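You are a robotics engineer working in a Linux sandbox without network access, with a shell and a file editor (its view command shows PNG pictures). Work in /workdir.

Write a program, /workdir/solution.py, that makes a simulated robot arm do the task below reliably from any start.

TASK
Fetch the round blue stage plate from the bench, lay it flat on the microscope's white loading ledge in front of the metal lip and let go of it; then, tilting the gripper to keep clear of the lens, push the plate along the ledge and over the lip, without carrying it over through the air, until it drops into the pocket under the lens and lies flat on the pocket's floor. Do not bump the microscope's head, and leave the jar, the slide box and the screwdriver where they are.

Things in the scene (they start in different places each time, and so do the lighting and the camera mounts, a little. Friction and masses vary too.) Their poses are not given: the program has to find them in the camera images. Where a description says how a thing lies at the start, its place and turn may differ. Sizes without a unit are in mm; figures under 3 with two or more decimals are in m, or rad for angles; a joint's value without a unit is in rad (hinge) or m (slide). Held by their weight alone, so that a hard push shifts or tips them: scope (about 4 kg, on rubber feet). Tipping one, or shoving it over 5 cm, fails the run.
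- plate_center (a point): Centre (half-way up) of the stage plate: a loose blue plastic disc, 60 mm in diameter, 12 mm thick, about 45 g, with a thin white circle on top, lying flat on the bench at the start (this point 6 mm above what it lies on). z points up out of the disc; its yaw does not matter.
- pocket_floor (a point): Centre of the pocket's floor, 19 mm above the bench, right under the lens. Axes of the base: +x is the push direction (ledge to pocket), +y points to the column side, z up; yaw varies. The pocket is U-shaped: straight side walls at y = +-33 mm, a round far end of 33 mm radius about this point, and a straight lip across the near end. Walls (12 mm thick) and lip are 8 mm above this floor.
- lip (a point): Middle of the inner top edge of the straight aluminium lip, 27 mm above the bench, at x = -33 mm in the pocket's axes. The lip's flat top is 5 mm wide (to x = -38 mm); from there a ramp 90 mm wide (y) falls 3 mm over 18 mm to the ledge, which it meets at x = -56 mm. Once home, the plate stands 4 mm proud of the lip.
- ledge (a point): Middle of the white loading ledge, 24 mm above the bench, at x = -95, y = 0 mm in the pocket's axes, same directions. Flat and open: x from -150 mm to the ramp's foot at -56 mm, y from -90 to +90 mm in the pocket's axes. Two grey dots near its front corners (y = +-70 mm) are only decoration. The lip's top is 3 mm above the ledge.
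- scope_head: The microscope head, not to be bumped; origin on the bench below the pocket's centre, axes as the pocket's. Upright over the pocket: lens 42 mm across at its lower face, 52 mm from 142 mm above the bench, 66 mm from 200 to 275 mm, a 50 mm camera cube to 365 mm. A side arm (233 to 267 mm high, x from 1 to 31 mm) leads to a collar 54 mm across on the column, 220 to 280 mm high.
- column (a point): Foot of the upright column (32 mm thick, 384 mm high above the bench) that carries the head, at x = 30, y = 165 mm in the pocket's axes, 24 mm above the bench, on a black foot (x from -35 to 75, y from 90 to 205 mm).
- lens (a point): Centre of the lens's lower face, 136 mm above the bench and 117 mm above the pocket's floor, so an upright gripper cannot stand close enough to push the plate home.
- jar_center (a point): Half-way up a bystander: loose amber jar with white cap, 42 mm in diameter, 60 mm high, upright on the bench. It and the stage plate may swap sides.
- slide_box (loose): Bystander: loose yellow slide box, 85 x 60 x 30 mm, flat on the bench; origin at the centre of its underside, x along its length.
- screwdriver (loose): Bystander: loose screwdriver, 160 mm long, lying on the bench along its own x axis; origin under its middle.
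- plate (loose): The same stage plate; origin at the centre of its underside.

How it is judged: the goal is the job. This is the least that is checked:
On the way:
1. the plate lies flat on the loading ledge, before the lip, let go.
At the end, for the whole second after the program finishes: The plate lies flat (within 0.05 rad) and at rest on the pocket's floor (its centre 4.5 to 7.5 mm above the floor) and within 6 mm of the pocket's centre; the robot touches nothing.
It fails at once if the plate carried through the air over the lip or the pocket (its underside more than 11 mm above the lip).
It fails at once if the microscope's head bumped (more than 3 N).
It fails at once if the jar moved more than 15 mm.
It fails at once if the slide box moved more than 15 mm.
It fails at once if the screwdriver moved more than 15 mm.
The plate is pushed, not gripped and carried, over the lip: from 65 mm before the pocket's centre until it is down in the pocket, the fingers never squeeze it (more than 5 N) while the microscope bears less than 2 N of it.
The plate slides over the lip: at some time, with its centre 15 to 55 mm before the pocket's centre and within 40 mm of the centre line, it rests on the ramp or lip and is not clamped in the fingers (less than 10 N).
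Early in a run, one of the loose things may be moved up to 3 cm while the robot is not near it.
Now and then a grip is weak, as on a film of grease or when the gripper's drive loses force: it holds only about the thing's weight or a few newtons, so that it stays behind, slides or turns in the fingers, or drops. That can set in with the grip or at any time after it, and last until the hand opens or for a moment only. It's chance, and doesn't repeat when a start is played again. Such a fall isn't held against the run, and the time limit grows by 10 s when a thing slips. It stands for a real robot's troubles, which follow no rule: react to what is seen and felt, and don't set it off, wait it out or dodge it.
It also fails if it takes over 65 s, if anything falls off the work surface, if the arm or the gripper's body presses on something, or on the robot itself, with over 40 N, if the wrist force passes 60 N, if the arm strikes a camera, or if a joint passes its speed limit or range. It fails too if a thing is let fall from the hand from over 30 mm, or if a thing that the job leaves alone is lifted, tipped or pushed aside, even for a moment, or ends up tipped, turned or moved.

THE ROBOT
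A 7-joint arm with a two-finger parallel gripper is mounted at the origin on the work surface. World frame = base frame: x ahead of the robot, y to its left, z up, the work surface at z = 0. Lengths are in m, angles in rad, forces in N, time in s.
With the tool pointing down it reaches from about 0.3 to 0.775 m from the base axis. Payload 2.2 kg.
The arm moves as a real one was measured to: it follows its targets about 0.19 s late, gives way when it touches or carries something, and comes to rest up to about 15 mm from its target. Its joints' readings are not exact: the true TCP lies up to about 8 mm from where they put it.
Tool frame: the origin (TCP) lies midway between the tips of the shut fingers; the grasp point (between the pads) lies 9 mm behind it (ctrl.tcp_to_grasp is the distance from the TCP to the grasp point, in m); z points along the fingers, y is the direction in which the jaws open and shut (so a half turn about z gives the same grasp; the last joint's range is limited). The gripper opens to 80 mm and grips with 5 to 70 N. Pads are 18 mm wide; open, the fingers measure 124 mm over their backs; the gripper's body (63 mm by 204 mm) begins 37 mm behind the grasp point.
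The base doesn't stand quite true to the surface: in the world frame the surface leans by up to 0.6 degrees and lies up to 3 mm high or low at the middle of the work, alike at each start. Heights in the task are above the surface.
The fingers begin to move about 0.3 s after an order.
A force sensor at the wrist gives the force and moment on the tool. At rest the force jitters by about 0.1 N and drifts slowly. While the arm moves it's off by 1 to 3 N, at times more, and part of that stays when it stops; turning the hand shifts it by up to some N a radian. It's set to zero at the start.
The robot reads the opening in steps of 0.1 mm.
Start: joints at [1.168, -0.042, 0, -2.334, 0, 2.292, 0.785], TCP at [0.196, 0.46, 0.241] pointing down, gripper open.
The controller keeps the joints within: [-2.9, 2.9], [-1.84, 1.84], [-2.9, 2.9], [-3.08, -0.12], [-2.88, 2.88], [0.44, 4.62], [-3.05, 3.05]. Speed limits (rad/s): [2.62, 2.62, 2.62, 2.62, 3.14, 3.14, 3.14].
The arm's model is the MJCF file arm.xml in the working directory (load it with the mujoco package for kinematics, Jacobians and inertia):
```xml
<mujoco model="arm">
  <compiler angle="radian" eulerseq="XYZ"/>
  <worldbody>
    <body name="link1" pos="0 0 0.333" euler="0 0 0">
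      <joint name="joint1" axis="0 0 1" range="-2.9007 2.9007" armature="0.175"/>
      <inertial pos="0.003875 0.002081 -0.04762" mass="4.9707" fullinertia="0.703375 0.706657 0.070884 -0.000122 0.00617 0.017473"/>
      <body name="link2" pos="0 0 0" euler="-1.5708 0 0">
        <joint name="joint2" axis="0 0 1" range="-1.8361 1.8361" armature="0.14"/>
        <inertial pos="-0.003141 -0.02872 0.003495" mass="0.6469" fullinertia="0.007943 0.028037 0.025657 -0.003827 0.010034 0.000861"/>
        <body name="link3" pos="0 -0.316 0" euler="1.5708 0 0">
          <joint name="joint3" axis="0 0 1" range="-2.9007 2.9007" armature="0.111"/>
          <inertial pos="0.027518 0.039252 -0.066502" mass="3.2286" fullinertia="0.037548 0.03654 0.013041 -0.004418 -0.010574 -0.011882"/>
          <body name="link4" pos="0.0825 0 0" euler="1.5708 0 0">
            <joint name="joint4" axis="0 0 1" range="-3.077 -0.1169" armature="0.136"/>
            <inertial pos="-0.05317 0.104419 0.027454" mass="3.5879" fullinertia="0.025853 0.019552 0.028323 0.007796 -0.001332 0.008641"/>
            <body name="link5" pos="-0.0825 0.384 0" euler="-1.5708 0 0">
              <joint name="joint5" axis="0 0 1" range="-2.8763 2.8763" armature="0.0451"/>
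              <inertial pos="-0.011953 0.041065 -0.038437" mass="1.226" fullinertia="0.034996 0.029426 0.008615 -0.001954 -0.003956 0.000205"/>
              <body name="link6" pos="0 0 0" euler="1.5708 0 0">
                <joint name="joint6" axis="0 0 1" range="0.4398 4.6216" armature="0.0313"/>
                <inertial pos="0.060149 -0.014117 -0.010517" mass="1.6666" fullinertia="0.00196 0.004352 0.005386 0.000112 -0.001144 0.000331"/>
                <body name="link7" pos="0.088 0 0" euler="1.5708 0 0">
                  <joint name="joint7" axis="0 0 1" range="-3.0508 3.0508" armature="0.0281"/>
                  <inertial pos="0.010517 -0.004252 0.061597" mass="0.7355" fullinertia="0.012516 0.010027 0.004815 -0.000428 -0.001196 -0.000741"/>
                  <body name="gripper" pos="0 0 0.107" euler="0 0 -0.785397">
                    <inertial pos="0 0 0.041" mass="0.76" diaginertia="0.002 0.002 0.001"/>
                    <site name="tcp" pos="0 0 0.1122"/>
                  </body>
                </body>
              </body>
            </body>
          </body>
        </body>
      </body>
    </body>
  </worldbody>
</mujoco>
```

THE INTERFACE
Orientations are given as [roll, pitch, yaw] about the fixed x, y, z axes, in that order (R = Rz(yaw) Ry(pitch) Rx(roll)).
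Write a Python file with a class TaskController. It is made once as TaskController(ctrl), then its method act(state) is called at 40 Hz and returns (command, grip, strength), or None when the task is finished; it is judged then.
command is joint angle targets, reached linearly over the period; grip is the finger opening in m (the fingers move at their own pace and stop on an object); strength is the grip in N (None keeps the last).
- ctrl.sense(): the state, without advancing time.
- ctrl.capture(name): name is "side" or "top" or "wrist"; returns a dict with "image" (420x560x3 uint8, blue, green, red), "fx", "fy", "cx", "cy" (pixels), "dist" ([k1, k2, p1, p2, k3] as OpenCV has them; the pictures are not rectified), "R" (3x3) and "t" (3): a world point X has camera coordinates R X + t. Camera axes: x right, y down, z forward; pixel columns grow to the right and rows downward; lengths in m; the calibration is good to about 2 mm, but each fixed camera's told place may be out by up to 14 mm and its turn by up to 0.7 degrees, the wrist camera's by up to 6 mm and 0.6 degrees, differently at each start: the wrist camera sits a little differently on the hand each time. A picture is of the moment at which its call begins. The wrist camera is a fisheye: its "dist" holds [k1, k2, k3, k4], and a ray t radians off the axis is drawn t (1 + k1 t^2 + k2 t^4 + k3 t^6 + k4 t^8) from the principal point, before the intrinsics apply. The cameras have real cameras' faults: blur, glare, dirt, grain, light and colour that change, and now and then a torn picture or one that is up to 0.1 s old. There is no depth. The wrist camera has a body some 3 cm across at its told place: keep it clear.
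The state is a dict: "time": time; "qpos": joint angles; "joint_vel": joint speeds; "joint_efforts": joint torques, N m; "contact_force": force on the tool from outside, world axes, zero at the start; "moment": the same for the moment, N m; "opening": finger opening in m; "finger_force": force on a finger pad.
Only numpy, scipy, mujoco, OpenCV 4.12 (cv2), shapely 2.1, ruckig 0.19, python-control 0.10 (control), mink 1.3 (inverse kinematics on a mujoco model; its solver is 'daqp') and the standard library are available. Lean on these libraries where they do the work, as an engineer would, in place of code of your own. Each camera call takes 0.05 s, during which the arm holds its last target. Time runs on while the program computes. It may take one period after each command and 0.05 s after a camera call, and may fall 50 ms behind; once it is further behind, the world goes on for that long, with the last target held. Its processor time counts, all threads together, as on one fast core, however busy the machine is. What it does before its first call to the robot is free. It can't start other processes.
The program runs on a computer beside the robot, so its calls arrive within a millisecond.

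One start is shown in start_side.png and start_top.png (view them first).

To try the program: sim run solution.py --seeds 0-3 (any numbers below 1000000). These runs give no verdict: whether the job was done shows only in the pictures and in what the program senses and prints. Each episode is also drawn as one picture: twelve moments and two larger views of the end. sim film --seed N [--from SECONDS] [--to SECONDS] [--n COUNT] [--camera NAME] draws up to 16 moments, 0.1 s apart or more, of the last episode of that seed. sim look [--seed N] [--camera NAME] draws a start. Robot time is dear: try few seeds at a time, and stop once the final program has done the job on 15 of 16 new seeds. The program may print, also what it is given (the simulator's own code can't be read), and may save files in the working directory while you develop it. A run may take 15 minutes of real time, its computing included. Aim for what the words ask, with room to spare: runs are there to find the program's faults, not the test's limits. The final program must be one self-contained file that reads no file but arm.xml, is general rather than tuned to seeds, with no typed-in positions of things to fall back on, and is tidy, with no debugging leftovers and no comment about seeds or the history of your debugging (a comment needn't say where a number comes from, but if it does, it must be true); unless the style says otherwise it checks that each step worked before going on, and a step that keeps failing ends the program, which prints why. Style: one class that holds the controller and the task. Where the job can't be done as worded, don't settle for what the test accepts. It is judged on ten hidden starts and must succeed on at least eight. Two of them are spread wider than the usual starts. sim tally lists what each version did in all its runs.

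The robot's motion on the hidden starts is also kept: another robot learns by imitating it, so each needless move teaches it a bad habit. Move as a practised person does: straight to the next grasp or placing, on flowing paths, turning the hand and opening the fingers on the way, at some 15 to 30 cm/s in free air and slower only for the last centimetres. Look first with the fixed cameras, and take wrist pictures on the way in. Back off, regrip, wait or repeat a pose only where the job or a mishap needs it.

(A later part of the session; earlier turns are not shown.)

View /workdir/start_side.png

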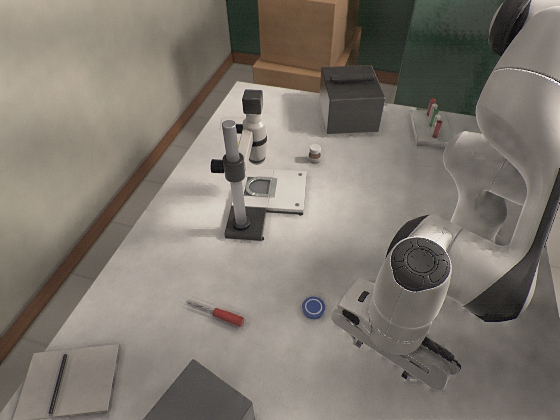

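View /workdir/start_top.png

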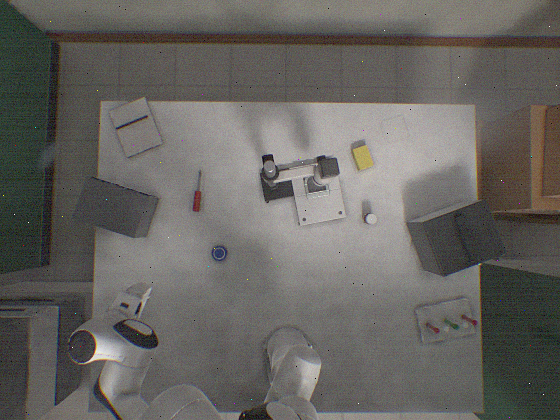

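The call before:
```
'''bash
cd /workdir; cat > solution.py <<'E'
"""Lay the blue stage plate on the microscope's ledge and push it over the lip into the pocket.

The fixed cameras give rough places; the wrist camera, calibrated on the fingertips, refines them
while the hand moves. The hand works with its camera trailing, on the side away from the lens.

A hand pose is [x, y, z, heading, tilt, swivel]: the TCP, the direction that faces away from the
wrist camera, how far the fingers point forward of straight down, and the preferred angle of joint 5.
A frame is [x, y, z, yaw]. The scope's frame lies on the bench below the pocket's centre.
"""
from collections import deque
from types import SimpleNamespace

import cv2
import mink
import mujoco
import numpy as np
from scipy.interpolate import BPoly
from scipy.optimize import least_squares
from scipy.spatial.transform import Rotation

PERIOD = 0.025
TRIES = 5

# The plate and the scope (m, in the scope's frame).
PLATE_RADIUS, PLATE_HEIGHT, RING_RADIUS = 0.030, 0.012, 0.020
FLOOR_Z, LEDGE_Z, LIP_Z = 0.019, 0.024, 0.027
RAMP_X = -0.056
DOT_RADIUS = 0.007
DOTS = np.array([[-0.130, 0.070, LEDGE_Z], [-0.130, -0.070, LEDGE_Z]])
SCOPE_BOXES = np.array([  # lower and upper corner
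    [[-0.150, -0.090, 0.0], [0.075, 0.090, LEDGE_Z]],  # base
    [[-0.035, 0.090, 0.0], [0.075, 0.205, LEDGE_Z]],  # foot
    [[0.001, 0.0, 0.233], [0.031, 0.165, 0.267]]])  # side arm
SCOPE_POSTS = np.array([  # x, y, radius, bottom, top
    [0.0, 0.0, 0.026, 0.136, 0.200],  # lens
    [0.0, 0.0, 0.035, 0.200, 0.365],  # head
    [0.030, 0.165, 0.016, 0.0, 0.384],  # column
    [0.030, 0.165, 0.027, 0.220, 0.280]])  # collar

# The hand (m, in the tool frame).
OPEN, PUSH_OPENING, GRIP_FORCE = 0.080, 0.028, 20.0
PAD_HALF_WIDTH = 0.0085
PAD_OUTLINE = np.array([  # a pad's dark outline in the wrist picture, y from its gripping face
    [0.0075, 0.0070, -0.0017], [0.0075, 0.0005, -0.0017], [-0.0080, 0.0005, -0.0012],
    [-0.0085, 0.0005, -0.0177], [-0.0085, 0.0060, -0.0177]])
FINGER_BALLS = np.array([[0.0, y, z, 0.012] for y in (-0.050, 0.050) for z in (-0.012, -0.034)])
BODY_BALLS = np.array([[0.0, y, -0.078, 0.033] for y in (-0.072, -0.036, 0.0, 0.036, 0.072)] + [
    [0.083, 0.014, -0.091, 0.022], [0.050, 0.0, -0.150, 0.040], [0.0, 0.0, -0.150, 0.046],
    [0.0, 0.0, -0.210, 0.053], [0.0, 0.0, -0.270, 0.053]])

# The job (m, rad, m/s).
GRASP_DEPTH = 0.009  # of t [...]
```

View /workdir/z.png

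```text
0.08 0.00 0.000 [649.5  41.   -0.  268.5   0. ] [479.7 301.1  12. ] [-3.9  1.9  2.2 -0.3 -1.6 -1. ] 0.26 0.052 None
0.07 0.01 0.010 [ 630.5  -99.5   -0.  -295.5    0. ] [407.3 480.1  12. ] [ 2.1  2.8  1.4 -0.6 -0.8 -3.9] 0.87 0.351 (array([ 1.1, -4.9,  7.2]), True)
0.07 0.01 0.000 [ 655.2  -75.5    0.  -244.6    0. ] [532.9 334.9  12. ] [ 0.5  3.1  3.8 -0.4  1.9  3.1] 0.56 0.15 None
0.06 0.00 0.000 [ 634.   -58.3   -0.  -255.8    0. ] [446.5 326.2  12. ] [ 0.2 -3.5  5.5  1.7  0.1 -0.7] -0.27 0.183 None
0.07 0.00 0.000 [528.3   8.1   0.   47.1   0. ] [466.3 276.6  12. ] [ 0.2 -0.3  0.1  0.1 -0.2 -0.6] -0.61 0.044 None
0.07 0.01 0.000 [ 548.5   31.3   -0.  -132.1    0. ] [ 501.  -387.9   12. ] [ 1.2 -5.1  4.   1.9  1.6  2.6] -1.91 0.064 None
0.08 0.01 0.010 [ 542.2  -33.6    0.  -155.6    0. ] [438.6 419.7  12. ] [-1.7 -0.1  1.3  0.2 -1.  -1.2] 0.91 0.181 (array([ 4.1, -1.5,  8.6]), True)
0.07 0.01 0.000 [665.3  20.   -0.  169.5   0. ] [ 407.9 -369.2   12. ] [-2.2  0.8  1.1 -0.1  1.4  4.7] -1.04 0.204 None
0.07 0.01 0.000 [565.1 -27.7   0.  -75.6   0. ] [ 509.6 -400.7   12. ] [ 1.9  0.6 -1.6 -0.4  0.3 -0.7] -1.87 0.068 None
0.07 0.01 0.000 [580.2 -30.4  -0.  168.4   0. ] [ 529.5 -241.1   12. ] [2.2 0.  1.  0.1 1.2 0.7] -0.88 0.051 None
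0.07 0.00 0.000 [ 575.1 -101.1    0.  -278.4    0. ] [ 447.2 -342.3   12. ] [ 1.5  2.6  4.6 -0.2  3.   4.7] -0.65 0.066 None
0.07 0.01 0.008 [ 570.7  119.4    0.  -188.5    0. ] [492.  446.4  12. ] [-0.6 -1.8 -2.   0.3 -0.2  0.6] 1.24 0.079 (array([ -1.4, -11. ,   8.4]), True)
0.07 0.00 0.008 [ 635.3   28.8   -0.  -213.2    0. ] [382.1 315.9  12. ] [-3.6  1.7  5.4  0.2 -1.7 -2. ] -0.21 0.147 (array([-0.4, -6.9,  4.9]), True)
0.07 0.00 0.008 [ 582.1  -30.    -0.  -143.9    0. ] [343.7 387.4  12. ] [ 2.6  0.5  0.3 -0.1  1.9  2.1] -0.15 0.235 (array([2.5, 1.2, 6.9]), True)
0.07 0.01 0.000 [ 597.   108.9    0.  -275.7    0. ] [ 524.5 -377.    12. ] [-5.3 -0.8 -1.4  0.  -1.5  1.4] -2.07 0.117 None
0.07 0.00 0.007 [571.7  97.3   0.  -90.3   0. ] [376.8 398.4  12. ] [-1.3  3.   0.1 -0.8  0.7  2.4] -0.09 0.118 (array([ 2. , 12.8,  7.2]), True)
0.06 0.01 0.000 [ 592.1 -117.7   -0.   220.4    0. ] [ 361.5 -390.8   12. ] [ 1.3  1.9  1.7 -0.3  0.3 -0.8] -1.32 0.117 None
0.06 0.01 0.000 [ 672.8 -119.4   -0.   -78.6    0. ] [ 397.7 -399.9   12. ] [-1.3 -2.7 -1.6  0.6  1.2  4.5] -1.29 0.164 None
0.06 0.00 0.000 [ 578.1  123.6    0.  -256.9    0. ] [ 443.6 -178.7   12. ] [-3.2  0.7  2.4  0.1  0.6  3.7] -0.28 0.1 None
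0.06 0.00 0.000 [ 605.1   63.1    0.  -251.     0. ] [ 410.8 -321.4   12. ] [ 0.7  3.5 -0.5 -1.   2.1  3.6] -0.56 0.151 None
0.06 0.00 0.000 [556.5 -39.3  -0.   16.2   0. ] [ 404.6 -270.4   12. ] [ 0.2 -0.2  0.4  0.1 -0.2 -0.7] -0.09 0.055 None
0.06 0.00 0.000 [ 647.8  -54.4   -0.  -250.4    0. ] [ 457.3 -196.3   12. ] [-0.2 -1.8  0.9  0.6  0.7  1.7] -1.71 0.049 None
0.07 0.00 0.000 [ 673.5 -140.9    0.    87.5    0. ] [ 424. -186.   12.] [ 0.6  0.9  4.5  0.3  0.  -1.3] 0.09 0.084 None
0.06 0.00 0.000 [ 594.8  -71.8   -0.  -233.     0. ] [519.2 253.4  12. ] [ 0.2  1.8 -1.8 -0.7  1.3  2.9] -0.5 0.113 None
```

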